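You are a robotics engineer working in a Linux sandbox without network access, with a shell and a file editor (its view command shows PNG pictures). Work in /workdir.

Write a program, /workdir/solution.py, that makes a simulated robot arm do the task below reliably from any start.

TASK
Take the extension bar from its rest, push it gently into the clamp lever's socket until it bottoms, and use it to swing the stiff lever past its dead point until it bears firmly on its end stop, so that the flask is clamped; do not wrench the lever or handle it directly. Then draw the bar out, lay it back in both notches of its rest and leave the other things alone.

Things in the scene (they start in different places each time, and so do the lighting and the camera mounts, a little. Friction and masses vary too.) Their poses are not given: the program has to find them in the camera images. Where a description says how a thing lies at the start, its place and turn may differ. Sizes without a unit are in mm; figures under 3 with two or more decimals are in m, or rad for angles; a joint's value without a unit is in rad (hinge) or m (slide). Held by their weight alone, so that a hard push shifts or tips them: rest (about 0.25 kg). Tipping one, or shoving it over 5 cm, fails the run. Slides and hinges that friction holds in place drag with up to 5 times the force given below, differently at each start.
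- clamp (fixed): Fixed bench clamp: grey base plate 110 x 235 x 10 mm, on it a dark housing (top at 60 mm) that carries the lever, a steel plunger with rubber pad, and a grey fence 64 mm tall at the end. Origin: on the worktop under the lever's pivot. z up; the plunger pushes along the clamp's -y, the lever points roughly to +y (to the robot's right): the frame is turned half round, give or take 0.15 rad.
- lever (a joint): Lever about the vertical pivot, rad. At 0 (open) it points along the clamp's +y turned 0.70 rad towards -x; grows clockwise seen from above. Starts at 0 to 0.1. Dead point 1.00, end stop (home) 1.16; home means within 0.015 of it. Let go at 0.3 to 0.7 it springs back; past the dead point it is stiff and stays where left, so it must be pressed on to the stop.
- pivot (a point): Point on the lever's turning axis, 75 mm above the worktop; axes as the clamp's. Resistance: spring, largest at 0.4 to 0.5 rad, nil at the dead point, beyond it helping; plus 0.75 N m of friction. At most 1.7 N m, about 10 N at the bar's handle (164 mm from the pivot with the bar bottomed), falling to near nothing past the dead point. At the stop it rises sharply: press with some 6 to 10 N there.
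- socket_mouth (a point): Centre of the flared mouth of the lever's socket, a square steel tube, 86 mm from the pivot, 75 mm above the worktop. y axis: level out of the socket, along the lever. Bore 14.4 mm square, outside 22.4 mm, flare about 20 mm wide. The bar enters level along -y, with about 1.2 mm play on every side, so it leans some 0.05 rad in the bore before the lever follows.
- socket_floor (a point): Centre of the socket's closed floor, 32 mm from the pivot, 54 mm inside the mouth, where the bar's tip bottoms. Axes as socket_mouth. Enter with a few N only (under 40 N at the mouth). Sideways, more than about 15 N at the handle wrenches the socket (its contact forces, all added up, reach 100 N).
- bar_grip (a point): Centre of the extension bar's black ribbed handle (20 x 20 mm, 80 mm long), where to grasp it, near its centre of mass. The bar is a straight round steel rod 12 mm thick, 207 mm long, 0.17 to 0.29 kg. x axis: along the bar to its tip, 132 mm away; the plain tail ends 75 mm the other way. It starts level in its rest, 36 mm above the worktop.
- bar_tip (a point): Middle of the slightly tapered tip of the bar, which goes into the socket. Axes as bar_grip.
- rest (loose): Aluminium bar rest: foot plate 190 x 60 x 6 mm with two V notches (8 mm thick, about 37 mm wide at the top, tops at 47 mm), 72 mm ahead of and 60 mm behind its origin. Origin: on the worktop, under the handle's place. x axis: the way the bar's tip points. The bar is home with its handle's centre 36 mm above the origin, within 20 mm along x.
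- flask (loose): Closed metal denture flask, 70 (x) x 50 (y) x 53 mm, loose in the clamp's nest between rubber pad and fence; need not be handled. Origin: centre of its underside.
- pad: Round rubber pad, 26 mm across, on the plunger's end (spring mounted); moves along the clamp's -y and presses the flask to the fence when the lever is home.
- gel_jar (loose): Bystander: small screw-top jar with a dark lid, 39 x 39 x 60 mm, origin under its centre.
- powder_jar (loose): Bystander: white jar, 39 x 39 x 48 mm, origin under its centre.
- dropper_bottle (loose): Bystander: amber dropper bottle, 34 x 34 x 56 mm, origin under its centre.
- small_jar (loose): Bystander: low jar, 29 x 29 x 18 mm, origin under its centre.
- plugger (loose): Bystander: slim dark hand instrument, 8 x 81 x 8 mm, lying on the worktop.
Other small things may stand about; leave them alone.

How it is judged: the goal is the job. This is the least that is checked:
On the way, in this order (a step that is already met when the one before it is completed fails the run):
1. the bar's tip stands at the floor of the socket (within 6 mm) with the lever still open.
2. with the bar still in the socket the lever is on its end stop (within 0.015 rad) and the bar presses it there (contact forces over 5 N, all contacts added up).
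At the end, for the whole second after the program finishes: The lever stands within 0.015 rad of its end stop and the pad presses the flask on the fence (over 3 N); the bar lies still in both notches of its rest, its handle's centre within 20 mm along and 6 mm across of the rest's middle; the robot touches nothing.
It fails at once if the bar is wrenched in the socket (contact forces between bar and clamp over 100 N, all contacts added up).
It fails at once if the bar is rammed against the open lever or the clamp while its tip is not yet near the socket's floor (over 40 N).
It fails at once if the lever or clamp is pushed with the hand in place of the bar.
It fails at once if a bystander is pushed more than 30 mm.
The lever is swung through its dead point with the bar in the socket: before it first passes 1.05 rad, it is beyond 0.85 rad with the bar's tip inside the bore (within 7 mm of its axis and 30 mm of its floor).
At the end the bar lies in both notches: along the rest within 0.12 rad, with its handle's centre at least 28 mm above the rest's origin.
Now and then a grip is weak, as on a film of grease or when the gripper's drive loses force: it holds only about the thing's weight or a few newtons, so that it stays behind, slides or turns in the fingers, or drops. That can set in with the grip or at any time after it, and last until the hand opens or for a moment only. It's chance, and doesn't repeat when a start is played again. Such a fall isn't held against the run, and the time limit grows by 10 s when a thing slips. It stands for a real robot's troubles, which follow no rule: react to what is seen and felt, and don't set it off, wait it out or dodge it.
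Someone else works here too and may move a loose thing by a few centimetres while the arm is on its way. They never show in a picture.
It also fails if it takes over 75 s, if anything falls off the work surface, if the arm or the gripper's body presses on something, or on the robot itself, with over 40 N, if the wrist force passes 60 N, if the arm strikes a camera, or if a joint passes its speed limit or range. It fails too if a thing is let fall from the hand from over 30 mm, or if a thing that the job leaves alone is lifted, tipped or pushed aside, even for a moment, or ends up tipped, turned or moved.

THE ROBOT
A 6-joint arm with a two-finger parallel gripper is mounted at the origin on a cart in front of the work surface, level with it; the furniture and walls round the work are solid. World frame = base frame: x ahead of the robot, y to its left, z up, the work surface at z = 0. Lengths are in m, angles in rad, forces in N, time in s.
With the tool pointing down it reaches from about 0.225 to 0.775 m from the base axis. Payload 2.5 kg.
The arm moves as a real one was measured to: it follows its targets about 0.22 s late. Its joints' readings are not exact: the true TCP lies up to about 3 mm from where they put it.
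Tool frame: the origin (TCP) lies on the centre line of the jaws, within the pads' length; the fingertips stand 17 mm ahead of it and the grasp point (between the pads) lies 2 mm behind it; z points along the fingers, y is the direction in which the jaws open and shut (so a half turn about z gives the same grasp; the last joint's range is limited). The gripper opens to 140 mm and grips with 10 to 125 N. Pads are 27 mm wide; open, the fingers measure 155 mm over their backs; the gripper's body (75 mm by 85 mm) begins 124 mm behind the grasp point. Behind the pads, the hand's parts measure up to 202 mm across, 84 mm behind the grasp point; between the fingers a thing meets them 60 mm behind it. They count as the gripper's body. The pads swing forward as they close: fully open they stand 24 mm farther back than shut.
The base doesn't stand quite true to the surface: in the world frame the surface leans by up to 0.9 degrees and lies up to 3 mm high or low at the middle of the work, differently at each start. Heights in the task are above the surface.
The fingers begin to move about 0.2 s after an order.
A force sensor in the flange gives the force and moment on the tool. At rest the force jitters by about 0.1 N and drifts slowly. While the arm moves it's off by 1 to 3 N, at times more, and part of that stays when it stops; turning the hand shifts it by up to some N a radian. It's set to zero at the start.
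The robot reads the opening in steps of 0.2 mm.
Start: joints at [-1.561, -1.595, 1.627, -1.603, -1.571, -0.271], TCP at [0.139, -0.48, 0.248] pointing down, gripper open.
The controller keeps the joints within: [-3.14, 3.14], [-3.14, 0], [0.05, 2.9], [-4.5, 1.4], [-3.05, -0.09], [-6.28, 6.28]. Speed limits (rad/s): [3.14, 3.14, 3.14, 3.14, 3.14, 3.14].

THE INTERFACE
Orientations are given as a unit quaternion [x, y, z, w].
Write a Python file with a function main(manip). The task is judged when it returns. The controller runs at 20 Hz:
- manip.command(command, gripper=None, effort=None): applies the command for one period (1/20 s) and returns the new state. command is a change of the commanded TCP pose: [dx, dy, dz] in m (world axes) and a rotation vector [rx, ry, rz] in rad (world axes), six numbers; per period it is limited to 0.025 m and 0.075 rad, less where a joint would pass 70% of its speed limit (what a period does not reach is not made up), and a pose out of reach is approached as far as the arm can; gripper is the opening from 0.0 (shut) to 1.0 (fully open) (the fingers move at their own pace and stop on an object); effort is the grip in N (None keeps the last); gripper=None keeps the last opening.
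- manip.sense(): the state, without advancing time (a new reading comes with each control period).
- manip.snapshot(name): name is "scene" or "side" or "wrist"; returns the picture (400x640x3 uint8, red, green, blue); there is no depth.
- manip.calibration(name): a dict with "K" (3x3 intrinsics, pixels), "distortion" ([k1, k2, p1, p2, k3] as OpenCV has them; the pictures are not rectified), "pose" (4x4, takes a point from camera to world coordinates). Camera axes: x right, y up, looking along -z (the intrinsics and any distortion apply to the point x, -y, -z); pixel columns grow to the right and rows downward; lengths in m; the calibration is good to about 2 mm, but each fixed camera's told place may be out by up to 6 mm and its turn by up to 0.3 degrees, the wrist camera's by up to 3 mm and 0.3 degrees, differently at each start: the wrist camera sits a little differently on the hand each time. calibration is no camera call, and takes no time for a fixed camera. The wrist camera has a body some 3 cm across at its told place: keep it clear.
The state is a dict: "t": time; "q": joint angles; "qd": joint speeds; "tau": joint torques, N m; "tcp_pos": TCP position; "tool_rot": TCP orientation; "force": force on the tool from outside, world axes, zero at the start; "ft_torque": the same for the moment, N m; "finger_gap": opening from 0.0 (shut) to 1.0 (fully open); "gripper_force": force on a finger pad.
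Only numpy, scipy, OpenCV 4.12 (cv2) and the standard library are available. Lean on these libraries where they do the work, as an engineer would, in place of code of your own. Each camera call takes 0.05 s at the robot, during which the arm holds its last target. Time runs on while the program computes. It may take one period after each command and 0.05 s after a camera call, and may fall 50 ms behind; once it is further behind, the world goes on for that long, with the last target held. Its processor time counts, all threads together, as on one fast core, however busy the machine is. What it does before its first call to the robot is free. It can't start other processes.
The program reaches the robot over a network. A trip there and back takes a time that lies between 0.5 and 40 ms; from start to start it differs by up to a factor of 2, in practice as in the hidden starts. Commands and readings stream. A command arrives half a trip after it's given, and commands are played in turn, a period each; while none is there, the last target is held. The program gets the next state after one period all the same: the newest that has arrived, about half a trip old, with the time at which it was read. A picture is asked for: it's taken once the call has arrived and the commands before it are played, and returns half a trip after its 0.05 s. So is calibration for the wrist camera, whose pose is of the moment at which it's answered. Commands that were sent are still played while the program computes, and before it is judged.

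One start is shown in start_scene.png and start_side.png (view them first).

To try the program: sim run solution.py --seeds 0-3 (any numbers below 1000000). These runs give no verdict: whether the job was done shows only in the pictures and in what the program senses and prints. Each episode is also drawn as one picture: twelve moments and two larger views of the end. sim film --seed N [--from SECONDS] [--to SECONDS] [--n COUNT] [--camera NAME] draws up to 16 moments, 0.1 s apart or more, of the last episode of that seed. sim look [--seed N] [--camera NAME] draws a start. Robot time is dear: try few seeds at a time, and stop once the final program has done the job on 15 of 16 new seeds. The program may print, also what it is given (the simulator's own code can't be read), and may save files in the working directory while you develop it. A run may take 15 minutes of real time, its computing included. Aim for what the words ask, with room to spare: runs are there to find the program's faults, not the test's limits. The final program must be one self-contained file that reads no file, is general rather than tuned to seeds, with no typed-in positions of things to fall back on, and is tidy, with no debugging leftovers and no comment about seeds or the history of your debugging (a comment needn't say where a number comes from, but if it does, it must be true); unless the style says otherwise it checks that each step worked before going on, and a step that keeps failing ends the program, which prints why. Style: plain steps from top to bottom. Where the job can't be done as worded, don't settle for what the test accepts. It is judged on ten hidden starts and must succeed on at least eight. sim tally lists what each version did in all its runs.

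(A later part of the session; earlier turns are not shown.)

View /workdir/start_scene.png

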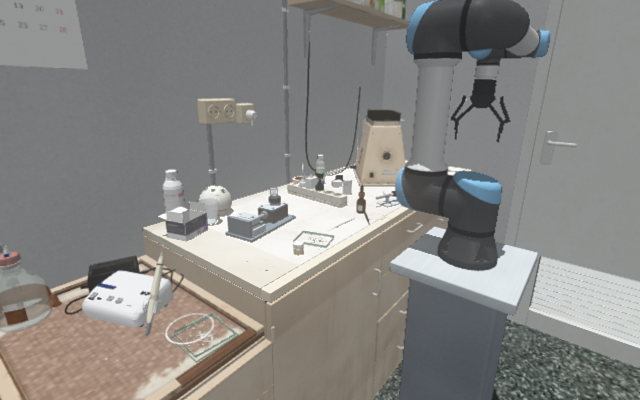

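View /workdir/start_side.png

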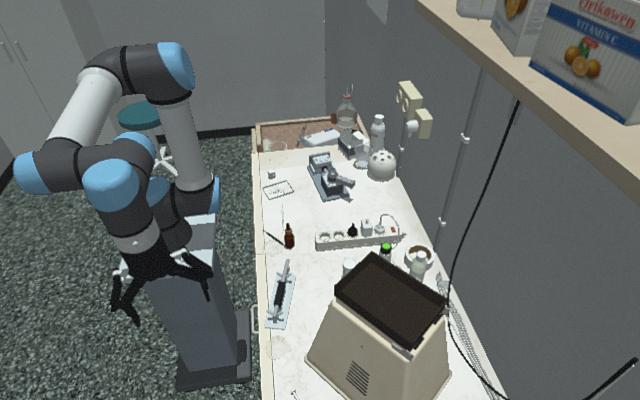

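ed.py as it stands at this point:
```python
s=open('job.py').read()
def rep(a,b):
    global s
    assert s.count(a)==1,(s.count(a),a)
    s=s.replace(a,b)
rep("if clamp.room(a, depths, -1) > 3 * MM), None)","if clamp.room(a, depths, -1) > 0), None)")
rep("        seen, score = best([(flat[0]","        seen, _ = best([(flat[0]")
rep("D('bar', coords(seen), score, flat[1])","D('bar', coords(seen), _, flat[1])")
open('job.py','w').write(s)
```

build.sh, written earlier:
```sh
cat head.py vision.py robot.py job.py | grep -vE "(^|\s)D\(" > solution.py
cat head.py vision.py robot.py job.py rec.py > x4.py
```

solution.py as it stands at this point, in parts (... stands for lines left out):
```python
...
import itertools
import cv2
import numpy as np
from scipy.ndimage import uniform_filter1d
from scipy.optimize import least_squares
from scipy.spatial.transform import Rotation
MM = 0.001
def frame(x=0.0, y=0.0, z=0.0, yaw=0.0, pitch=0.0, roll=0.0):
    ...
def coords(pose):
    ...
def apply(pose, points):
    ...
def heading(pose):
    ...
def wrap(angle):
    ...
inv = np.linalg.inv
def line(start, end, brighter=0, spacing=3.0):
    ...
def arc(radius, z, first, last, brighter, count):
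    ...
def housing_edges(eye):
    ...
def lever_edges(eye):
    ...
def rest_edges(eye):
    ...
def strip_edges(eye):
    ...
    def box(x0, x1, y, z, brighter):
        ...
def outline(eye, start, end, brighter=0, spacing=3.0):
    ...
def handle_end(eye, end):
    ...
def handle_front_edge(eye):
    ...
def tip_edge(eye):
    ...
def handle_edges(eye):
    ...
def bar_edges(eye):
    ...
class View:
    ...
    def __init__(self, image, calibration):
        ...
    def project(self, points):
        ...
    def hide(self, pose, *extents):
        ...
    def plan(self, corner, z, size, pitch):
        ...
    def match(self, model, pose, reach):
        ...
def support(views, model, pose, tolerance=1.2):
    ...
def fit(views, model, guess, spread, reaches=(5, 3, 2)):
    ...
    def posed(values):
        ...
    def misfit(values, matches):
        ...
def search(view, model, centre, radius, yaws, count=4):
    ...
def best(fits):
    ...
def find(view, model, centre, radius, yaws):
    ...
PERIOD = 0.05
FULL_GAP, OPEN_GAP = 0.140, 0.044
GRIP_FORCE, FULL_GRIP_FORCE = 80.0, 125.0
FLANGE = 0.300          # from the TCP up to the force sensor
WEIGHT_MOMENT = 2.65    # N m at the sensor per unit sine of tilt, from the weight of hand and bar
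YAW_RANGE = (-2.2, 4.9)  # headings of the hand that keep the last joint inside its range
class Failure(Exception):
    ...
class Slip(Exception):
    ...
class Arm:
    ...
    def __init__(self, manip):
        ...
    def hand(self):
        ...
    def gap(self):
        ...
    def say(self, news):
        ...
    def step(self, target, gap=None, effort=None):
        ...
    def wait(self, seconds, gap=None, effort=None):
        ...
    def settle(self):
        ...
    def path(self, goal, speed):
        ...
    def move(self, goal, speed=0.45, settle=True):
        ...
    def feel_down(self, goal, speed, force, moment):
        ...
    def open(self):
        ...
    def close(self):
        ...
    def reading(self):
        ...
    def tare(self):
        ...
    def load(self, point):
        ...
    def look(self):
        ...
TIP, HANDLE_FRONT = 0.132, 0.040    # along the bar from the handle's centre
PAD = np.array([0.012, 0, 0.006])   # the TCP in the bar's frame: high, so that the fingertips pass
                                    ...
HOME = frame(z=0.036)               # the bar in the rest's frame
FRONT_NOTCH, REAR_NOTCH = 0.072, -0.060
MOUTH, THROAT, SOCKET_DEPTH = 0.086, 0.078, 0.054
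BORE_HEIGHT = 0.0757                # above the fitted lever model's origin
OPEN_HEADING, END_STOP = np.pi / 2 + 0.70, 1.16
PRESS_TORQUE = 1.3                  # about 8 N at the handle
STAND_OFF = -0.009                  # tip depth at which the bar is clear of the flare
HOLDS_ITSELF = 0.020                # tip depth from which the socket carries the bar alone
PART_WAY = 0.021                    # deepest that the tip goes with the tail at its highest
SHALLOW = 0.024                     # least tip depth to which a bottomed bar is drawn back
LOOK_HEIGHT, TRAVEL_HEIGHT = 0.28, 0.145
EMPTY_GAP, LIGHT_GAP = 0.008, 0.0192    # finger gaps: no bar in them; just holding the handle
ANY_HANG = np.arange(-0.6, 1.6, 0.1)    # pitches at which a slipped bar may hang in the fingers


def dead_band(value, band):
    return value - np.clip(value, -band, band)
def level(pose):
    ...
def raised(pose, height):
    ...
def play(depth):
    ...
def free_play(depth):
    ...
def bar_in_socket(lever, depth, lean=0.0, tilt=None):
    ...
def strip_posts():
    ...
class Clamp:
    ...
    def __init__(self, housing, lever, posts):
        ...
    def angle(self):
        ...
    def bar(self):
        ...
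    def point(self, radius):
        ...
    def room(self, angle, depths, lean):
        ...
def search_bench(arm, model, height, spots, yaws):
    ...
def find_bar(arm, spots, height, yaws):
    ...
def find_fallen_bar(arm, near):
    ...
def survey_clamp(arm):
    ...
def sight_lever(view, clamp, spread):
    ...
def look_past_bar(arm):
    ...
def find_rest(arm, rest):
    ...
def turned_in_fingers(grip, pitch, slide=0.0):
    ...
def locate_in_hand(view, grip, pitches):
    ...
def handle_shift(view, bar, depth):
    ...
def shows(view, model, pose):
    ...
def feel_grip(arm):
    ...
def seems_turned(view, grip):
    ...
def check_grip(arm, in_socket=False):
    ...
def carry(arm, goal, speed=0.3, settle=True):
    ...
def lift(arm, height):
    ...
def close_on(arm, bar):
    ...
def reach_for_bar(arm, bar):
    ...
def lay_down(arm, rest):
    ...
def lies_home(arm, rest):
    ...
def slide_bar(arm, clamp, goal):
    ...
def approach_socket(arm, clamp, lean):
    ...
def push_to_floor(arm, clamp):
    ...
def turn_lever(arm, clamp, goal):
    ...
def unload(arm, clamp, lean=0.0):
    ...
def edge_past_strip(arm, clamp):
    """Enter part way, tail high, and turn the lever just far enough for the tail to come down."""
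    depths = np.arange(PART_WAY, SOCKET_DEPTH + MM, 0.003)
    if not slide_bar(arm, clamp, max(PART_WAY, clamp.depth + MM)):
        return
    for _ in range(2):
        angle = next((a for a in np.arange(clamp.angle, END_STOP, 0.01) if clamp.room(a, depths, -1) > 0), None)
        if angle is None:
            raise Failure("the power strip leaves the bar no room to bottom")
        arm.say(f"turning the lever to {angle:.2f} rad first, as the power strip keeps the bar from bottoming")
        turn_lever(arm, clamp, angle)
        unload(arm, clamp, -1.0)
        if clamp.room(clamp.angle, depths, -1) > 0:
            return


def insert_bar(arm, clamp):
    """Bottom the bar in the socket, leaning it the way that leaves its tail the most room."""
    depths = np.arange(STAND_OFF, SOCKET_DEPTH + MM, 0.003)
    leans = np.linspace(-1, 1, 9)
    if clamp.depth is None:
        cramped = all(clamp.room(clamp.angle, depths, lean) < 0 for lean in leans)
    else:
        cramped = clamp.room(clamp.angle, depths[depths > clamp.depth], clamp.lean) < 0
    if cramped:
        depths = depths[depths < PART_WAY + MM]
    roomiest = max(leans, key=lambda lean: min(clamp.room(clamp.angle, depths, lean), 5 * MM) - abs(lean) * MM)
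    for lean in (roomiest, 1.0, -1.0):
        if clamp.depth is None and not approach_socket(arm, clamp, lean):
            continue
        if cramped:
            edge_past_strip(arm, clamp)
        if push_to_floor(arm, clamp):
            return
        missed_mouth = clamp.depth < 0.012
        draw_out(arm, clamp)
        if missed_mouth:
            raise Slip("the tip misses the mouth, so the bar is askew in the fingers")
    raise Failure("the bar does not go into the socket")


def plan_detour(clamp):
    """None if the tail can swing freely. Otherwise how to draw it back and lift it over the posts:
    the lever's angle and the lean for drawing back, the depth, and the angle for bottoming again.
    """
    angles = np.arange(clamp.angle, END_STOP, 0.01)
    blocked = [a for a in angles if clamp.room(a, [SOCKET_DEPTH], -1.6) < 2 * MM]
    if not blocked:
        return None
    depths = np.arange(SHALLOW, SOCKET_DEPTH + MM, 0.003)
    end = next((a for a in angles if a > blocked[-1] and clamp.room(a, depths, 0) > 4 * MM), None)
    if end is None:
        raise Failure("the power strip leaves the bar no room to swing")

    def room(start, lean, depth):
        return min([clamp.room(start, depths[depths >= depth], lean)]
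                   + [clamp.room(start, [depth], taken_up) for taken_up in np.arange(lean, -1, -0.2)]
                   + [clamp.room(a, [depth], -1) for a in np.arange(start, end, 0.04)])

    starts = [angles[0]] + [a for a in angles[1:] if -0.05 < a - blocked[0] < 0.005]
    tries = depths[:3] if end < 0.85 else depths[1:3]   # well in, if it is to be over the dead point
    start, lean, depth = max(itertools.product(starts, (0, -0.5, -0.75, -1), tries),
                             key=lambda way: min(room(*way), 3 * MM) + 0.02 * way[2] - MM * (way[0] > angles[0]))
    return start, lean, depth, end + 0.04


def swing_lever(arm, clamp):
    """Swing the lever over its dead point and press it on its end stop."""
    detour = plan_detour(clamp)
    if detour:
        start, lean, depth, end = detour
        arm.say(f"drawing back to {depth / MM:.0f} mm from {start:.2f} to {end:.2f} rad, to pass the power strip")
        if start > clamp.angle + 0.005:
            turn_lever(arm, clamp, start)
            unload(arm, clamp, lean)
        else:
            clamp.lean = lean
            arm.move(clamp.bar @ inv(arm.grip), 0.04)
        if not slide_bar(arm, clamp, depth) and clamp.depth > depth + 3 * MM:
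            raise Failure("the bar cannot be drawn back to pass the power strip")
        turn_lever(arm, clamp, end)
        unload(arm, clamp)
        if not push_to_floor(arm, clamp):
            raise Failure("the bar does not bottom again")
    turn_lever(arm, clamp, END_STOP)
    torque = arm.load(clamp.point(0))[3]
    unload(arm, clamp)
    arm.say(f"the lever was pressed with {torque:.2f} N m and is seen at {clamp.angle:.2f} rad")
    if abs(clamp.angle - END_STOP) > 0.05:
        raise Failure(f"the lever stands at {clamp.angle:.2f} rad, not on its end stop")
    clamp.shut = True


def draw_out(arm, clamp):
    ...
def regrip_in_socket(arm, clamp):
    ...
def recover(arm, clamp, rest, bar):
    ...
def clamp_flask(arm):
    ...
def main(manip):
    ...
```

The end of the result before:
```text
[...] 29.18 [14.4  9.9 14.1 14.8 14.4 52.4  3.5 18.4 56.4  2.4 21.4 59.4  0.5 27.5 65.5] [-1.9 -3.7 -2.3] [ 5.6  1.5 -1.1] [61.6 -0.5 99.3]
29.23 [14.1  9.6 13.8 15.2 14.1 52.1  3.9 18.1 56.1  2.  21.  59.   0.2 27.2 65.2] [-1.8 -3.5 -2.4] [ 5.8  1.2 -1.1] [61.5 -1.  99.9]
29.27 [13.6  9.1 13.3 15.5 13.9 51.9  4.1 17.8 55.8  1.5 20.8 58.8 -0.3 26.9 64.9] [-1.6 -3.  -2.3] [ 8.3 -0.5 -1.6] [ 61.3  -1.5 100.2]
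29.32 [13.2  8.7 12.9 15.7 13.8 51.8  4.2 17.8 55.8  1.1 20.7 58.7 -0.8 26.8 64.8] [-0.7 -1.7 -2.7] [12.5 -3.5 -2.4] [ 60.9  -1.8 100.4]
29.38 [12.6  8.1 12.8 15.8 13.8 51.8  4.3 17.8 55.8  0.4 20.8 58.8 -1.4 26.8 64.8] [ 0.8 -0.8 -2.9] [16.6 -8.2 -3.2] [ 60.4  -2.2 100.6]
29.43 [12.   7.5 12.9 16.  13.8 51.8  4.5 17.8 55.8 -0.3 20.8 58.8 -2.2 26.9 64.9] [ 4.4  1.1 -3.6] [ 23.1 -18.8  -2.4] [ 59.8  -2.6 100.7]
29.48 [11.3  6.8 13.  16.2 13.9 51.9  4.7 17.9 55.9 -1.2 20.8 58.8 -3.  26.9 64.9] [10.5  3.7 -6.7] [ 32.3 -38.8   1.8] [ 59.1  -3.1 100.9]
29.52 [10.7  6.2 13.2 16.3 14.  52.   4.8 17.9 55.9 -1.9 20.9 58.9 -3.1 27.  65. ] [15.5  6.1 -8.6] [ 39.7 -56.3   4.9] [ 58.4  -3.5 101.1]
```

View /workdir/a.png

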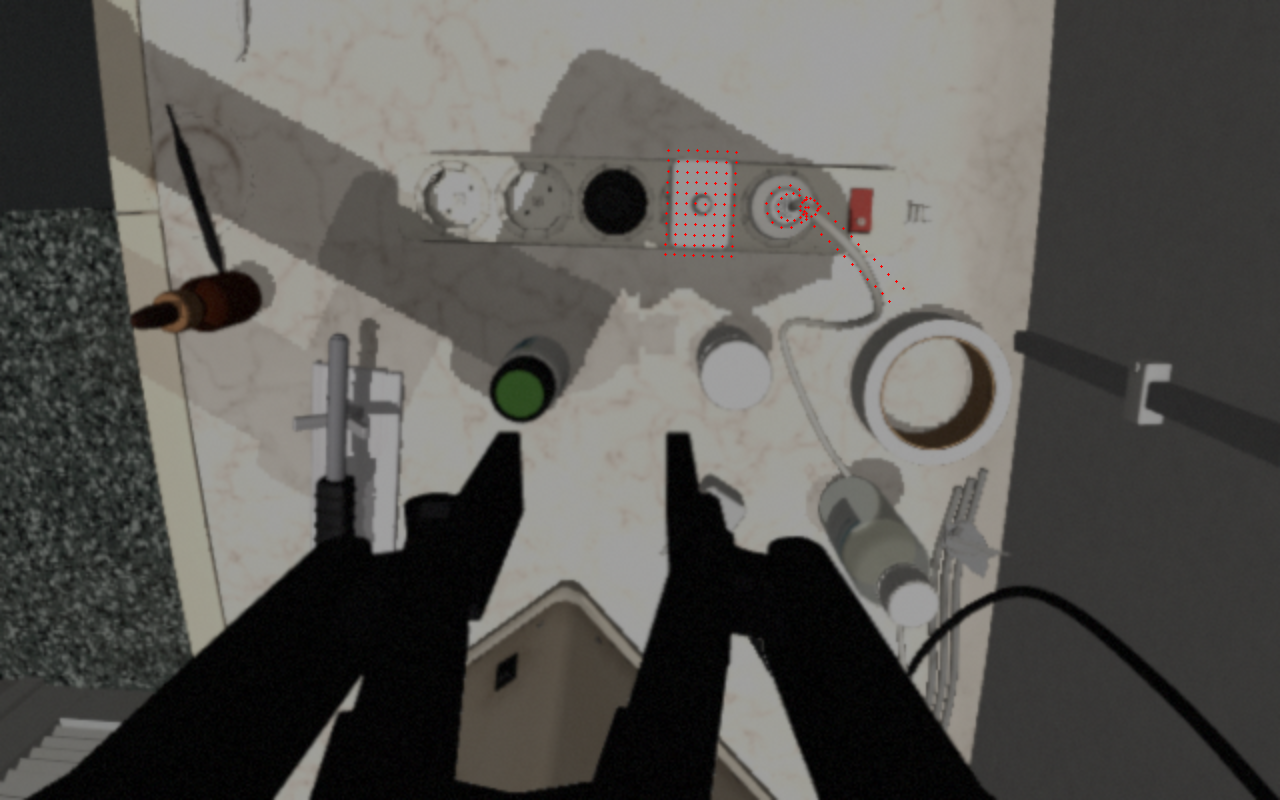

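```bash
cd /workdir; cat > ed.py <<'E'
s=open('job.py').read()
def rep(a,b):
    global s
    assert s.count(a)==1,(s.count(a),a)
    s=s.replace(a,b)
a=s.index("def plan_detour(clamp):");b=s.index("    turn_lever(arm, clamp, END_STOP)\n")
s=s[:a]+'''def draw_back_room(clamp, start, lean, depth, end):
    """The room for drawing back to depth at the lever's angle start, and swinging on to end."""
    return min([clamp.room(start, DEPTHS[DEPTHS > depth - MM], lean)]
               + [clamp.room(start, [depth], taken_up) for taken_up in np.arange(lean, -1, -0.2)]
               + [clamp.room(angle, [depth], -1) for angle in np.arange(start, end, 0.04)])


def hop_room(clamp, start, lean, end):
    """The room for drawing right out, entering part way beyond the cable, and swinging on to end."""
    return min([clamp.room(start, DEPTHS, lean), clamp.room(start, DEPTHS[DEPTHS < PART_WAY + MM], -1)]
               + [clamp.room(angle, [PART_WAY], 0) for angle in np.arange(start + 0.13, end, 0.04)])


def plan_detour(clamp):
    """None if the tail can swing freely. Otherwise how to draw it back and lift it over the posts:
    the lever's angle and the lean for drawing back, the depth, and the angle for bottoming again.
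    """
    angles = np.arange(clamp.angle, END_STOP, 0.01)
    blocked = [a for a in angles if clamp.room(a, [SOCKET_DEPTH], -1.6) < 2 * MM]
    if not blocked:
        return None
    end = next((a for a in angles if a > blocked[-1] and clamp.room(a, DEPTHS[DEPTHS > PART_WAY], 0) > 4 * MM), None)
    if end is None:
        raise Failure("the power strip leaves the bar no room to swing")
    starts = [angles[0]] + [a for a in angles[1:] if -0.05 < a - blocked[0] < 0.005]
    depths = (0.024, 0.027, 0.030) if end < 0.85 else (0.027, 0.030)    # well in, over the dead point
    ways = [(draw_back_room(clamp, *way, end), *way)
            for way in itertools.product(starts, (0, -0.5, -0.75, -1), depths)]
    if max(ways)[0] < -MM:
        ways += [(hop_room(clamp, start, lean, end), start, lean, STAND_OFF)
                 for start in starts if start < SPRINGS_BACK for lean in (0, 0.5, 1)]
    _, start, lean, depth = max(ways, key=lambda way: min(way[0], 3 * MM) + 0.02 * way[3] - MM * (way[1] > starts[0]))
    D('detour', clamp.angle, blocked[0], blocked[-1], start, lean, depth, end, _)
    return start, lean, depth, end + 0.04


def pass_strip(arm, clamp, start, lean, depth, end):
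    """Take the tail past the power strip as planned, and bottom the bar again."""
    if start > clamp.angle + 0.005:
        turn_lever(arm, clamp, start)
        unload(arm, clamp, lean)
    else:
        clamp.lean = lean
        arm.move(clamp.bar @ inv(arm.grip), 0.04)
    if depth == STAND_OFF:
        arm.say(f"drawing the bar out at {start:.2f} rad, to lift its tail over the power strip's cable")
        draw_out(arm, clamp)
        if not approach_socket(arm, clamp, -1.0):
            raise Failure("the bar's tail finds no room beyond the cable")
        edge_past_strip(arm, clamp)
    else:
        arm.say(f"drawing back to {depth / MM:.0f} mm from {start:.2f} to {end:.2f} rad, to pass the power strip")
        if not slide_bar(arm, clamp, depth) and clamp.depth > depth + 3 * MM:
            raise Failure("the bar cannot be drawn back to pass the power strip")
        turn_lever(arm, clamp, end)
        unload(arm, clamp)
    if not push_to_floor(arm, clamp):
        raise Failure("the bar does not bottom again")


def swing_lever(arm, clamp):
    """Swing the lever over its dead point and press it on its end stop."""
    detour = plan_detour(clamp)
    if detour:
        pass_strip(arm, clamp, *detour)
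'''+s[b:]
rep("""SHALLOW = 0.024                     # least tip depth to which a bottomed bar is drawn back
""","""DEPTHS = np.arange(STAND_OFF, SOCKET_DEPTH + MM, 0.003)
SPRINGS_BACK = 0.28                 # lever angle from which it cannot be left to itself
""")
rep("""    depths = np.arange(PART_WAY, SOCKET_DEPTH + MM, 0.003)
    if not slide_bar""","""    depths = DEPTHS[DEPTHS > PART_WAY - MM]
    if not slide_bar""")
rep("{angle:.2f} rad first, as the","{angle:.2f} rad, as the")
rep("""    depths = np.arange(STAND_OFF, SOCKET_DEPTH + MM, 0.003)
    leans = np.linspace(-1, 1, 9)
    if clamp.depth is None:
        cramped = all(clamp.room(clamp.angle, depths, lean) < 0 for lean in leans)
    else:
        cramped = clamp.room(clamp.angle, depths[depths > clamp.depth], clamp.lean) < 0
    if cramped:
        depths = depths[depths < PART_WAY + MM]
""","""    leans = np.linspace(-1, 1, 9)
    if clamp.depth is None:
        cramped = all(clamp.room(clamp.angle, DEPTHS, lean) < 0 for lean in leans)
    else:
        cramped = clamp.room(clamp.angle, DEPTHS[DEPTHS > clamp.depth], clamp.lean) < 0
    depths = DEPTHS[DEPTHS < PART_WAY + MM] if cramped else DEPTHS
""")
rep("DEPTHS[DEPTHS > PART_WAY], 0)","DEPTHS[DEPTHS > 0.023], 0)")
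open('job.py','w').write(s)
E
python3 ed.py && sh build.sh && awk 'length>120' solution.py; grep -n SHALLOW solution.py;  sim run x4.py --seeds 43 2>&1 | cut -c1-170
```

```text
seed 43: ran (69.86 s, 1.29 s of it while the program computed)
  peaks (forces smoothed over 0.04 s; joint_speed as a share of its limit): {'wrist_N': 27.61, 'joint_speed': 0.44}
  printed:
    TAG 86404
    [2.18] search bar_edges [ 0.4363 -0.3361  0.0406  1.4451  0.      0.    ] 0.9683
    [4.58] search strip_edges [ 0.6644 -0.1287  0.0033 -0.0288  0.      0.    ] 0.8942
    [6.44] search housing_edges [0.5753 0.0857 0.006  3.1364 0.     0.    ] 1.0
    [9.28] lever [ 0.574   0.0838  0.0046 -0.9085  0.      0.    ] 0.9306 0.034
    [13.19] bar [ 0.4347 -0.3347  0.041   1.4418  0.      0.    ] 1.1307 0.9807
    [14.14] bar near [-0.0001  0.0001  0.     -0.0007  0.      0.    ] 0.9904
    [15.80] grip [-0.0124 -0.0002 -0.0064 -0.0017 -0.0005  0.0003] 0.9718 0.0161 79.8906
    [15.89] leans 0.0 False 0.0057
    [22.36] slide -0.0018 0.208 [ 0.1362 -0.0129 -0.5413] 0.0046
    [22.92] slide 0.0062 0.208 [ 0.3213  0.0325 -1.1465] 0.0046
    [23.47] slide 0.0142 0.208 [ 0.1962  0.037  -0.826 ] 0.0046
    [24.02] slide 0.0222 0.2023 [-0.2028 -0.0056 -1.3254] 0.0046
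    [24.57] slide 0.0314 0.0986 [-0.296   0.084  -0.3813] 0.0046
    [25.07] slide 0.0414 0.0583 [ 0.2089  0.0527 -1.0806] 0.0046
    [25.63] slide 0.0514 0.0382 [ 0.0984  0.0457 -0.8737] 0.0045
    [26.18] slide 0.0539 0.0346 [ 0.0981  0.0341 -1.0234] 0.0045
    [26.64] bottom 0.0551
     26.6 s  the tip bottomed 55.1 mm in, with the lever at 0.03 rad
    [27.30] detour 0.034 0.104 0.374 0.064 0.5 -0.009 0.444 0.001
    [27.80] swing 0.034 -0.0005 [-0.69   -0.1409 -0.6232 -0.0238 -0.0376] 0.0536 0.0161
    [28.30] swing 0.034 -0.0019 [-1.1114 -5.7061 -2.4756  0.4758 -0.1162] 0.0536 0.0161
    [28.86] swing 0.034 -0.0099 [ -2.3476 -12.8617  -2.9273   1.236   -0.0905] 0.0536 0.0161
    [29.36] swing 0.0437 -0.01 [ -2.1067 -12.3256  -2.2161   1.3209   0.0544] 0.0536 0.0161
    [29.91] swing 0.0637 -0.0093 [ -2.1225 -13.1696  -1.8945   1.3866   0.0312] 0.0536 0.0161
    [30.26] turned 0.0657 1.4158
    [30.32] sight lever [ 0.0004 -0.0002  0.     -0.0276  0.      0.    ] 0.7576 0.0933
    [31.32] sight lever [ 0.      0.0011  0.     -0.0149  0.      0.    ] 0.7538 0.1081
    [31.92] unloaded 0.054 [ 0.0386  0.1083 -1.0866 -0.0319] 79.2867
     31.9 s  drawing the bar out at 0.06 rad, to lift its tail over the power strip's cable
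    [32.42] slide 0.0414 0.0583 [ 0.4468 -0.0892 -0.87  ] 0.004
    [32.98] slide 0.028 0.1235 [ 1.0667 -0.1453 -0.3262] 0.004
    [33.58] slide 0.0161 0.208 [ 0.9403 -0.1885 -0.0301] 0.004
    [34.13] slide 0.0026 0.208 [ 0.551  -0.1009 -1.4991] 0.004
    [39.45] slide -0.0018 0.208 [ 0.1232  0.01   -0.3117] 0.004
    [40.01] slide 0.0062 0.208 [ 0.0899 -0.0179  0.0737] 0.004
    [40.56] slide 0.0142 0.208 [-0.673  -1.1661 -0.2427] 0.004
    [41.12] slide 0.0207 0.208 [-2.349  -3.0641  0.1105] 0.004
     41.2 s  turning the lever to 0.40 rad, as the power strip keeps the bar from bottoming
    [41.67] swing 0.1221 -0.0036 [ -2.3905 -17.9454  -1.6638   1.6043   0.2962] 0.021 0.0138
    [42.17] swing 0.2137 0.0623 [ -4.1789 -21.6373  -0.7247   1.91     0.2752] 0.021 0.0138
    [42.67] swing 0.2466 0.0793 [ -3.5477 -23.9135  -1.6046   2.0479   0.2302] 0.021 0.0138
    [43.17] swing 0.2733 0.0912 [ -3.4942 -25.0328  -1.1524   2.111    0.2036] 0.021 0.0138
    [43.67] swing 0.2981 0.1014 [ -3.0485 -26.0443  -1.6457   2.162    0.1801] 0.021 0.0138
    [44.17] swing 0.3211 0.1102 [ -2.6994 -27.0113  -1.6478   2.1935   0.1414] 0.021 0.0138
    [44.67] swing 0.3447 0.1178 [ -2.3913 -27.6688  -1.7354   2.2377   0.1403] 0.021 0.0138
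    [45.17] swing 0.3716 0.125 [ -2.2275 -28.4049  -1.2973   2.2943   0.1447] 0.021 0.0138
    [45.67] swing 0.3988 0.1315 [ -2.0152 -29.2515  -1.413    2.3338   0.1262] 0.021 0.0138
    [45.97] turned 0.3988 2.3389
    [46.02] sight lever [ 0.0003 -0.0026  0.      0.0156  0.      0.    ] 0.56 0.3833
    [47.67] sight lever [-0.0001  0.0014  0.     -0.0062  0.      0.    ] 0.68 0.3895
    [48.12] unloaded 0.0194 [-1.3763 -1.7229  1.6616  0.197 ] 129.0211
    [48.58] slide 0.0268 0.1348 [-1.9275 -0.1322  2.3874] 0.004
    [49.12] slide 0.0362 0.0751 [-0.3967  1.1055  0.9593] 0.0041
    [49.67] slide 0.0462 0.0472 [0.0897 1.4065 0.807 ] 0.0041
    [50.23] slide 0.0524 0.0367 [ 0.3164  0.8958 -0.545 ] 0.0043
    [50.78] slide 0.0549 0.0333 [-1.0574  0.6539 -0.6609] 0.0043
    [51.19] bottom 0.0559
     51.2 s  the tip bottomed 55.9 mm in, with the lever at 0.39 rad
    [52.09] swing 0.3895 -0.0137 [-1.9778 -8.8812 -2.5969  0.7822 -0.1413] 0.0544 0.0138
    [52.59] swing 0.5068 -0.0074 [ -0.3791 -19.8054  -4.7948   2.1939   0.1064] 0.0544 0.0138
    [53.14] swing 0.6318 -0.0068 [  0.136  -20.6116  -2.6912   2.1706  -0.0064] 0.0544 0.0138
    [53.64] swing 0.7568 -0.007 [  1.0862 -19.4178  -2.1996   2.0121  -0.0429] 0.0544 0.0138
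    [54.20] swing 0.8818 -0.0096 [  1.5698 -16.7859  -1.0839   1.6959  -0.0841] 0.0544 0.0138
    [54.70] swing 1.0068 -0.0141 [  1.9418 -13.1099  -0.0941   1.2911  -0.1032] 0.0544 0.0138
    [55.25] swing 1.1035 -0.0191 [ 2.9533 -8.8281  0.2862  0.8685 -0.0857] 0.0544 0.0138
    [55.75] swing 1.1188 -0.022 [ 2.1477 -6.9368  1.2901  0.7192 -0.0366] 0.0544 0.0138
    [56.31] swing 1.1289 -0.0207 [  3.2247 -11.347   -0.481    1.3278   0.0999] 0.0544 0.0138
    [56.61] turned 1.1289 1.48
    [56.66] sight lever [-0.0005 -0.      0.     -0.0047  0.      0.    ] 0.9265 1.1335
    [57.77] sight lever [ 0.      0.0002  0.     -0.0003  0.      0.    ] 0.9538 1.1338
    [58.02] unloaded 0.054 [ 0.1235 -0.3917  1.1773  0.0666] 129.0456
     58.0 s  the lever was pressed with 1.48 N m and is seen at 1.13 rad
    [58.52] slide 0.0426 0.0552 [1.4494 0.0838 1.2683] 0.0032
    [59.08] slide 0.031 0.1014 [1.6229 0.0939 1.437 ] 0.0033
    [59.68] slide 0.0197 0.208 [1.8385 0.1215 1.4545] 0.0035
    [60.23] slide 0.007 0.208 [ 0.2816  0.0577 -0.3675] 0.0035
    [60.84] slide -0.007 0.208 [-0.551   0.1096 -0.0125] 0.0035
    [64.01] rest [ 0.0031  0.0001 -0.0159  0.0049  0.      0.    ] 0.8514
    [65.37] rest near [-0.0005  0.0013  0.     -0.0174  0.      0.    ] 0.7792
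    [66.82] laid 0.0 [-2.3931 -2.5222  3.7695  0.4667 -0.5208 -0.1083]
    [68.49] home [ 0.0004 -0.0007 -0.0001 -0.0041  0.      0.    ] 1.0
     68.4 s  the bar is seen 0 mm along and 1 mm across from its place
    Done: the lever is on its end stop and the bar is back in its rest.
seed 43 drawn, picture: /workdir/pics/film_74_43.png
1 run
```

```bash
cd /workdir; sed -i 's/drawing the bar out at {start:.2f} rad/drawing the bar out at {clamp.angle:.2f} rad/' job.py; sh build.sh; awk 'length>120' solution.py; sim run solution.py --seeds 44-49 2>&1 | cut -c1-170 | tee d/f1.txt
```

```text
seed 44: ran (48.4 s, 0.98 s of it while the program computed)
  peaks (forces smoothed over 0.04 s; joint_speed as a share of its limit): {'wrist_N': 18.92, 'joint_speed': 0.51}
  printed:
     26.8 s  the tip bottomed 55.5 mm in, with the lever at 0.05 rad
     36.0 s  the lever was pressed with 1.50 N m and is seen at 1.16 rad
     47.0 s  the bar is seen 0 mm along and 0 mm across from its place
    Done: the lever is on its end stop and the bar is back in its rest.
seed 45: ran (48.75 s, 0.98 s of it while the program computed)
  peaks (forces smoothed over 0.04 s; joint_speed as a share of its limit): {'wrist_N': 19.36, 'joint_speed': 0.38}
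  printed:
     27.5 s  the tip bottomed 55.3 mm in, with the lever at 0.03 rad
     36.8 s  the lever was pressed with 1.46 N m and is seen at 1.14 rad
     47.4 s  the bar is seen 0 mm along and 0 mm across from its place
    Done: the lever is on its end stop and the bar is back in its rest.
seed 46: ran (47.68 s, 0.92 s of it while the program computed)
  peaks (forces smoothed over 0.04 s; joint_speed as a share of its limit): {'wrist_N': 19.33, 'joint_speed': 0.38}
  printed:
     27.5 s  the tip bottomed 55.1 mm in, with the lever at 0.04 rad
     35.7 s  the lever was pressed with 1.53 N m and is seen at 1.13 rad
     46.3 s  the bar is seen 0 mm along and 1 mm across from its place
    Done: the lever is on its end stop and the bar is back in its rest.
seed 47: ran (47.68 s, 0.95 s of it while the program computed)
  peaks (forces smoothed over 0.04 s; joint_speed as a share of its limit): {'wrist_N': 19.34, 'joint_speed': 0.43}
  printed:
     27.2 s  the tip bottomed 55.3 mm in, with the lever at 0.04 rad
     35.9 s  the lever was pressed with 1.46 N m and is seen at 1.15 rad
     46.3 s  the bar is seen 0 mm along and 1 mm across from its place
    Done: the lever is on its end stop and the bar is back in its rest.
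seed 48: ran (46.98 s, 0.96 s of it while the program computed)
  peaks (forces smoothed over 0.04 s; joint_speed as a share of its limit): {'wrist_N': 20.03, 'joint_speed': 0.4}
  printed:
     26.8 s  the tip bottomed 55.1 mm in, with the lever at 0.06 rad
     34.8 s  the lever was pressed with 1.50 N m and is seen at 1.15 rad
     45.6 s  the bar is seen 1 mm along and 1 mm across from its place
    Done: the lever is on its end stop and the bar is back in its rest.
seed 49: ran (48.39 s, 0.99 s of it while the program computed)
  peaks (forces smoothed over 0.04 s; joint_speed as a share of its limit): {'wrist_N': 18.93, 'joint_speed': 0.35}
  printed:
     28.3 s  the tip bottomed 55.4 mm in, with the lever at 0.04 rad
     36.7 s  the lever was pressed with 1.56 N m and is seen at 1.15 rad
     47.0 s  the bar is seen 0 mm along and 1 mm across from its place
    Done: the lever is on its end stop and the bar is back in its rest.
seed 44 drawn, picture: /workdir/pics/film_80_44.png
seed 45 drawn, picture: /workdir/pics/film_80_45.png
seed 46 drawn, picture: /workdir/pics/film_80_46.png
seed 47 drawn, picture: /workdir/pics/film_80_47.png
seed 48 drawn, picture: /workdir/pics/film_80_48.png
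seed 49 drawn, picture: /workdir/pics/film_80_49.png
6 run
```

```bash
cd /workdir; sim run solution.py --seeds 50-54 2>&1 | cut -c1-170 | tee d/f2.txt
```

```bash
cd /workdir; python3 -c "
import cv2,numpy as np
ims=[cv2.resize(cv2.imread(f'pics/film_80_{s}.png')[675:],None,fx=.75,fy=.75,interpolation=cv2.INTER_AREA) for s in range(44,50)]
cv2.imwrite('a.png',np.vstack([np.hstack(ims[i:i+2]) for i in (0,2,4)]))"
```

View /workdir/a.png

```text
seed 50: ran (48.23 s, 0.87 s of it while the program computed)
  peaks (forces smoothed over 0.04 s; joint_speed as a share of its limit): {'wrist_N': 18.14, 'joint_speed': 0.35}
  printed:
     27.8 s  the tip bottomed 55.3 mm in, with the lever at 0.04 rad
     36.4 s  the lever was pressed with 1.50 N m and is seen at 1.17 rad
     46.8 s  the bar is seen 0 mm along and 0 mm across from its place
    Done: the lever is on its end stop and the bar is back in its rest.
seed 51: ran (46.38 s, 0.9 s of it while the program computed)
  peaks (forces smoothed over 0.04 s; joint_speed as a share of its limit): {'wrist_N': 19.14, 'joint_speed': 0.59}
  printed:
     25.9 s  the tip bottomed 55.1 mm in, with the lever at 0.04 rad
     34.7 s  the lever was pressed with 1.49 N m and is seen at 1.16 rad
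     45.0 s  the bar is seen 0 mm along and 1 mm across from its place
    Done: the lever is on its end stop and the bar is back in its rest.
seed 52: ran (48.89 s, 0.98 s of it while the program computed)
  peaks (forces smoothed over 0.04 s; joint_speed as a share of its limit): {'wrist_N': 17.84, 'joint_speed': 0.32}
  printed:
     27.6 s  the tip bottomed 55.2 mm in, with the lever at 0.02 rad
     36.8 s  the lever was pressed with 1.50 N m and is seen at 1.16 rad
     47.5 s  the bar is seen 0 mm along and 0 mm across from its place
    Done: the lever is on its end stop and the bar is back in its rest.
seed 53: ran (54.74 s, 0.99 s of it while the program computed)
  peaks (forces smoothed over 0.04 s; joint_speed as a share of its limit): {'wrist_N': 18.84, 'joint_speed': 0.36}
  printed:
     16.5 s  slip: the grip fell to 6 N
     34.7 s  the tip bottomed 55.1 mm in, with the lever at 0.08 rad
     42.9 s  the lever was pressed with 1.57 N m and is seen at 1.15 rad
     53.3 s  the bar is seen 0 mm along and 1 mm across from its place
    Done: the lever is on its end stop and the bar is back in its rest.
seed 54: ran (48.53 s, 0.91 s of it while the program computed)
  peaks (forces smoothed over 0.04 s; joint_speed as a share of its limit): {'wrist_N': 17.98, 'joint_speed': 0.35}
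  printed:
     28.0 s  the tip bottomed 55.3 mm in, with the lever at 0.07 rad
     36.6 s  the lever was pressed with 1.51 N m and is seen at 1.17 rad
     47.2 s  the bar is seen 1 mm along and 0 mm across from its place
    Done: the lever is on its end stop and the bar is back in its rest.
seed 50 drawn, picture: /workdir/pics/film_85_50.png
seed 51 drawn, picture: /workdir/pics/film_85_51.png
seed 52 drawn, picture: /workdir/pics/film_85_52.png
seed 53 drawn, picture: /workdir/pics/film_85_53.png
seed 54 drawn, picture: /workdir/pics/film_85_54.png
5 run
```

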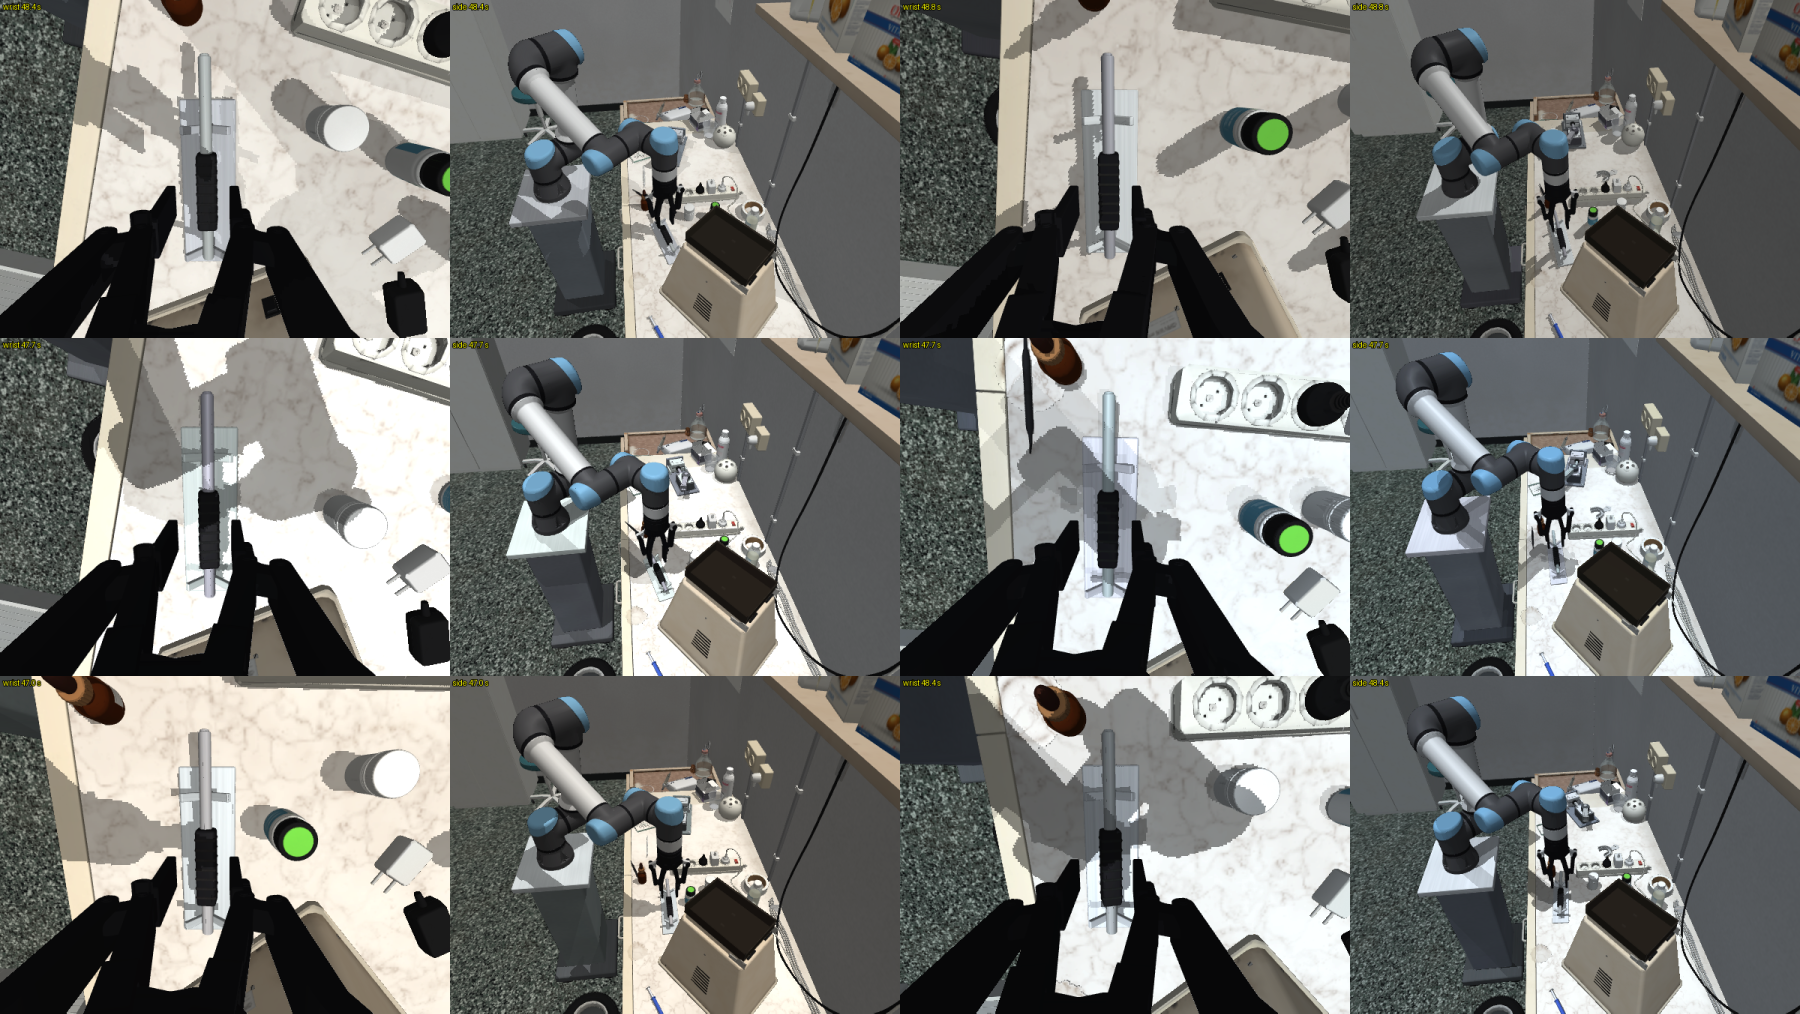

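```bash
cd /workdir; sim run solution.py --seeds 55-59 2>&1 | cut -c1-170 | tee d/f3.txt; sim tally | tail -8
```

```text
seed 55: ran (48.0 s, 1.04 s of it while the program computed)
  peaks (forces smoothed over 0.04 s; joint_speed as a share of its limit): {'wrist_N': 18.84, 'joint_speed': 0.34}
  printed:
     27.2 s  the tip bottomed 55.4 mm in, with the lever at 0.01 rad
     36.0 s  the lever was pressed with 1.50 N m and is seen at 1.14 rad
     46.6 s  the bar is seen 0 mm along and 1 mm across from its place
    Done: the lever is on its end stop and the bar is back in its rest.
seed 56: ran (47.63 s, 0.97 s of it while the program computed)
  peaks (forces smoothed over 0.04 s; joint_speed as a share of its limit): {'wrist_N': 20.28, 'joint_speed': 0.41}
  printed:
     27.5 s  the tip bottomed 55.2 mm in, with the lever at 0.05 rad
     35.9 s  the lever was pressed with 1.43 N m and is seen at 1.17 rad
     46.2 s  the bar is seen 0 mm along and 1 mm across from its place
    Done: the lever is on its end stop and the bar is back in its rest.
seed 57: ran (47.85 s, 0.92 s of it while the program computed)
  peaks (forces smoothed over 0.04 s; joint_speed as a share of its limit): {'wrist_N': 19.36, 'joint_speed': 0.46}
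  printed:
     27.4 s  the tip bottomed 55.5 mm in, with the lever at 0.02 rad
     35.9 s  the lever was pressed with 1.48 N m and is seen at 1.16 rad
     46.5 s  the bar is seen 0 mm along and 0 mm across from its place
    Done: the lever is on its end stop and the bar is back in its rest.
seed 58: ran (47.46 s, 1.03 s of it while the program computed)
  peaks (forces smoothed over 0.04 s; joint_speed as a share of its limit): {'wrist_N': 17.98, 'joint_speed': 0.59}
  printed:
     27.4 s  the tip bottomed 55.2 mm in, with the lever at 0.04 rad
     35.7 s  the lever was pressed with 1.54 N m and is seen at 1.17 rad
     46.1 s  the bar is seen 0 mm along and 1 mm across from its place
    Done: the lever is on its end stop and the bar is back in its rest.
seed 59: ran (48.42 s, 0.88 s of it while the program computed)
  peaks (forces smoothed over 0.04 s; joint_speed as a share of its limit): {'wrist_N': 17.73, 'joint_speed': 0.31}
  printed:
     27.4 s  the tip bottomed 55.3 mm in, with the lever at 0.00 rad
     36.0 s  the lever was pressed with 1.49 N m and is seen at 1.16 rad
     47.0 s  the bar is seen 0 mm along and 0 mm across from its place
    Done: the lever is on its end stop and the bar is back in its rest.
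seed 55 drawn, picture: /workdir/pics/film_90_55.png
seed 56 drawn, picture: /workdir/pics/film_90_56.png
seed 57 drawn, picture: /workdir/pics/film_90_57.png
seed 58 drawn, picture: /workdir/pics/film_90_58.png
seed 59 drawn, picture: /workdir/pics/film_90_59.png
5 run
version 27, xi.py: 1 runs, on seeds 30; peak wrist force 27 N, highest fall 40 mm, largest shift of a thing to be left alone 0 mm
version 28, xt.py: 1 runs, on seeds 27; peak wrist force 6 N, highest fall 0 mm, largest shift of a thing to be left alone 0 mm
version 29, x4.py: 6 runs, on seeds 31-36; peak wrist force 60 N, highest fall 0 mm, largest shift of a thing to be left alone 0 mm
version 30, x4.py: 1 runs, on seeds 31; peak wrist force 24 N, highest fall 0 mm, largest shift of a thing to be left alone 0 mm
version 31, solution.py: 4 runs, on seeds 40-43; peak wrist force 21 N, highest fall 0 mm, largest shift of a thing to be left alone 0 mm
version 32, x4.py: 1 runs, on seeds 43; peak wrist force 21 N, highest fall 0 mm, largest shift of a thing to be left alone 0 mm
version 33, x4.py: 1 runs, on seeds 43; peak wrist force 28 N, highest fall 0 mm, largest shift of a thing to be left alone 0 mm
version 34, solution.py as it stands: 16 runs, on seeds 44-59; peak wrist force 20 N, highest fall 0 mm, largest shift of a thing to be left alone 0 mm
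```

```bash
cd /workdir; cat > t14.py <<'E'
import pickle,glob,numpy as np
exec(open('solution.py').read())
calls=[]
for n in ('turn_lever','unload','slide_bar','draw_out','approach_socket','edge_past_strip','push_to_floor'):
    globals()[n]=(lambda n:lambda arm,clamp,*a:(calls.append((n,*np.round(a,3).tolist())),True)[1])(n)
class A:
    grip=np.eye(4)
    def say(s,x): pass
    def move(s,*a): pass
for f in sorted(glob.glob('d/r_*.pkl')):
    R=pickle.load(open(f,'rb'))
    if not isinstance(R,dict) or 'marks' not in R: continue
    M=[m[1] for m in R['marks']]
    g=lambda *k:[m for m in M if all(isinstance(a,str) and a==b for a,b in zip(m,k))]
    if not g('detour') or not g('search','strip_edges'): continue
    s=g('search','strip_edges')[0]; h=g('search','housing_edges')[-1]; lever=frame(*g('lever')[-1][1])
    c=Clamp(frame(*h[2]),lever,apply(raised(frame(*s[2]),lever[2,3]),strip_posts())); c.depth=.054
    p=plan_detour(c); calls.clear(); pass_strip(A(),c,*p)
    print(f,'then',np.round(g('detour')[0][4:8],3),'now',np.round(p,3),calls)
E
python3 t14.py; grep -nE "seed|debug|TODO|open\(|pickle" solution.py; wc -l solution.py
python3 -c "
import cv2,numpy as np
ims=[cv2.resize(cv2.imread(f'pics/film_{85 if s<55 else 90}_{s}.png')[675:],None,fx=.66,fy=.66,interpolation=cv2.INTER_AREA) for s in range(50,60)]
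cv2.imwrite('a.png',np.vstack([np.hstack(ims[i:i+2]) for i in range(0,10,2)]))"
```

View /workdir/a.png

```text
d/r_14661.pkl then [0.074 0.    0.024 0.354] now [ 0.077  1.    -0.009  0.397] [('draw_out',), ('approach_socket', -1.0), ('edge_past_strip',), ('push_to_floor',)]
d/r_4467.pkl then [0.067 0.    0.027 0.967] now [0.064 0.    0.027 1.004] [('slide_bar', 0.027), ('turn_lever', 1.004), ('unload',), ('push_to_floor',)]
d/r_86404.pkl then [ 0.064  0.5   -0.009  0.444] now [ 0.063  0.5   -0.009  0.483] [('turn_lever', 0.063), ('unload', 0.5), ('draw_out',), ('approach_socket', -1.0), ('edge_past_strip',), ('push_to_floor',)]
d/r_90265.pkl then [ 0.317 -1.     0.024  0.667] now [ 0.316 -1.     0.024  0.706] [('turn_lever', 0.316), ('unload', -1), ('slide_bar', 0.024), ('turn_lever', 0.706), ('unload',), ('push_to_floor',)]
d/r_91180.pkl then [0.068 0.    0.027 0.328] now [0.054 0.    0.027 0.364] [('slide_bar', 0.027), ('turn_lever', 0.364), ('unload',), ('push_to_floor',)]
d/r_92893.pkl then [0.053 0.    0.024 0.333] now [0.051 0.    0.024 0.371] [('slide_bar', 0.024), ('turn_lever', 0.371), ('unload',), ('push_to_floor',)]
d/r_96936.pkl then [0.007 0.    0.024 0.607] now [0.01  0.    0.024 0.65 ] [('slide_bar', 0.024), ('turn_lever', 0.65), ('unload',), ('push_to_floor',)]
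389:    def open(self):
794:    arm.open()
1057:    arm.open()
1094:        arm.open()
1102:    arm.open()
1146 solution.py
```

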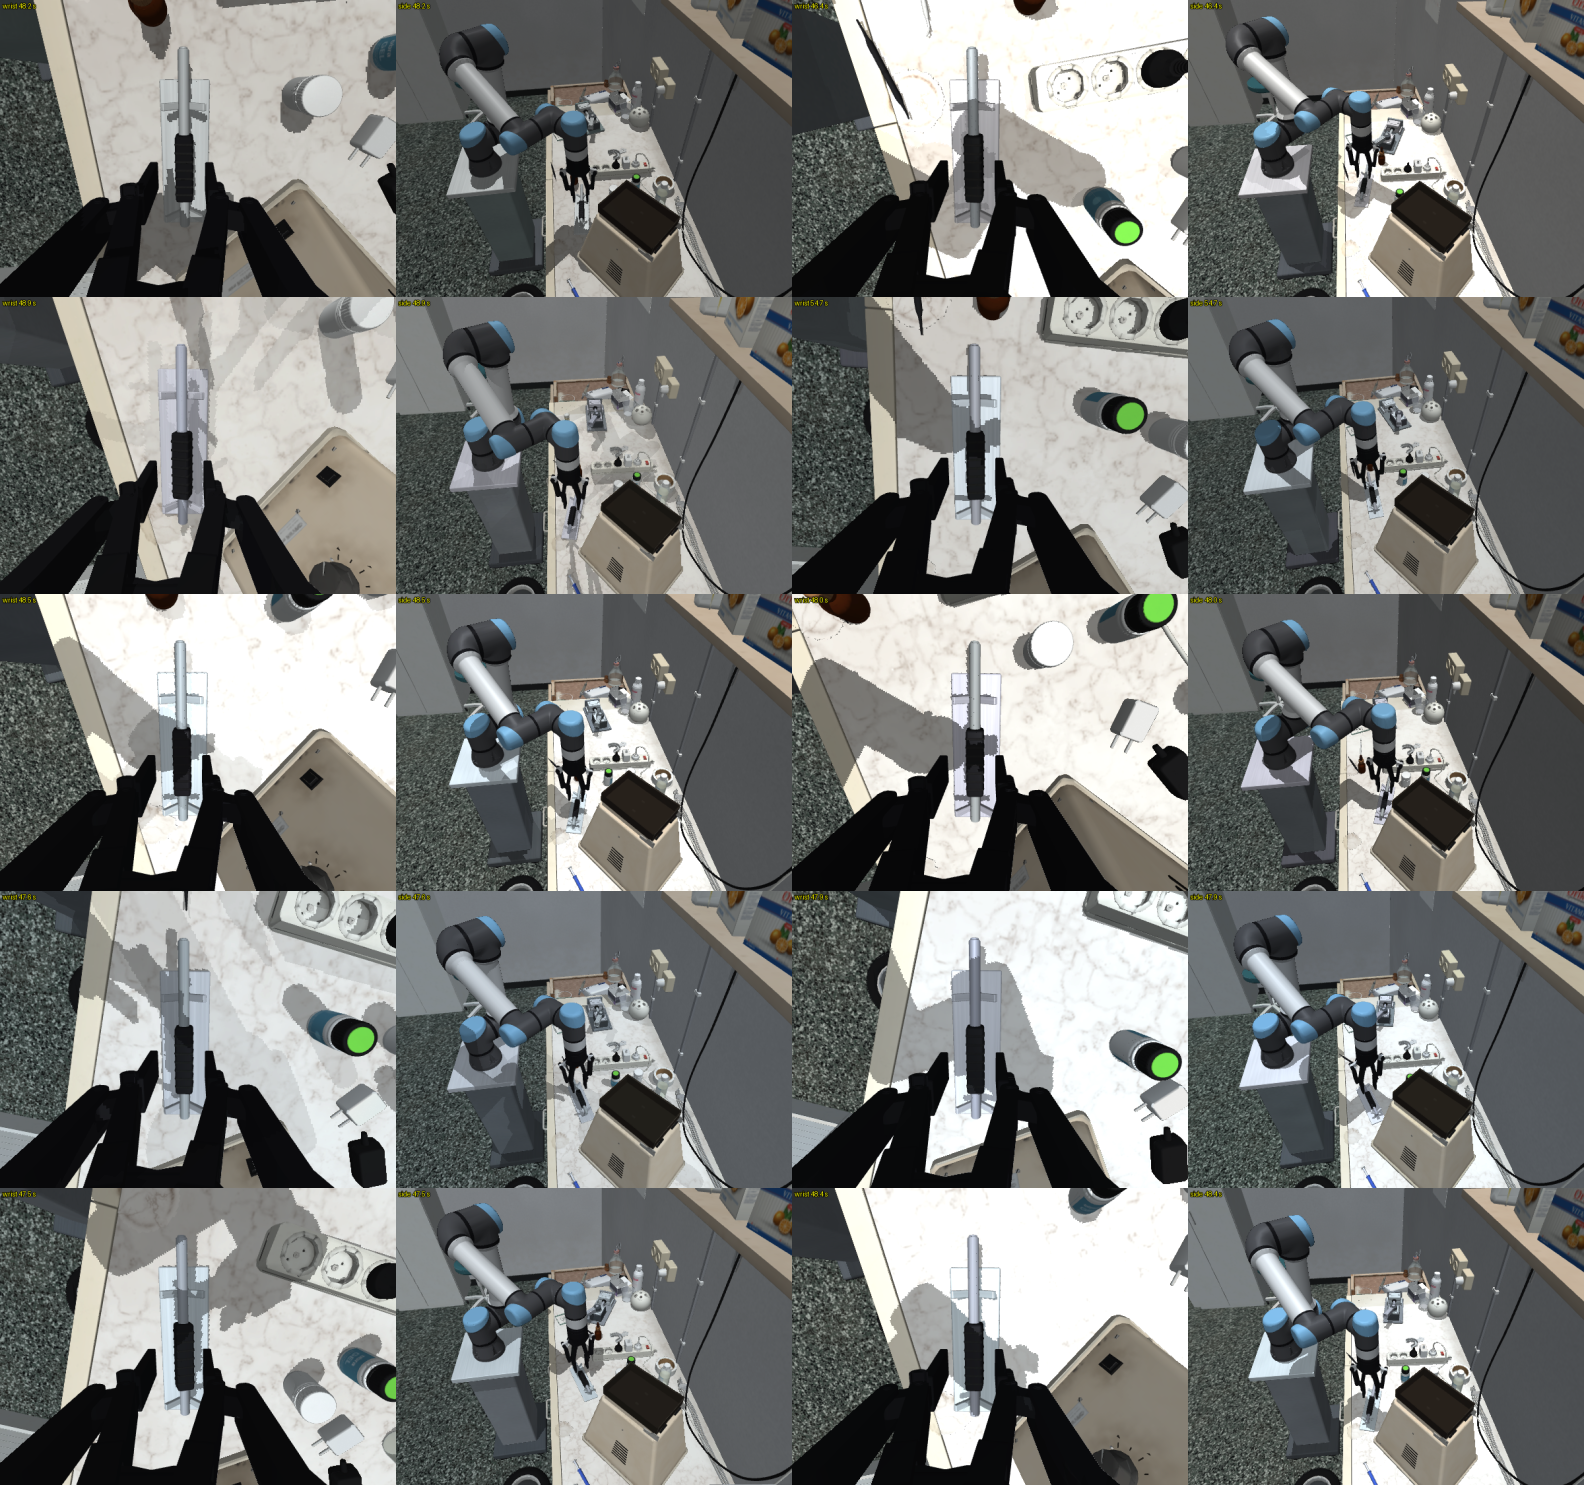

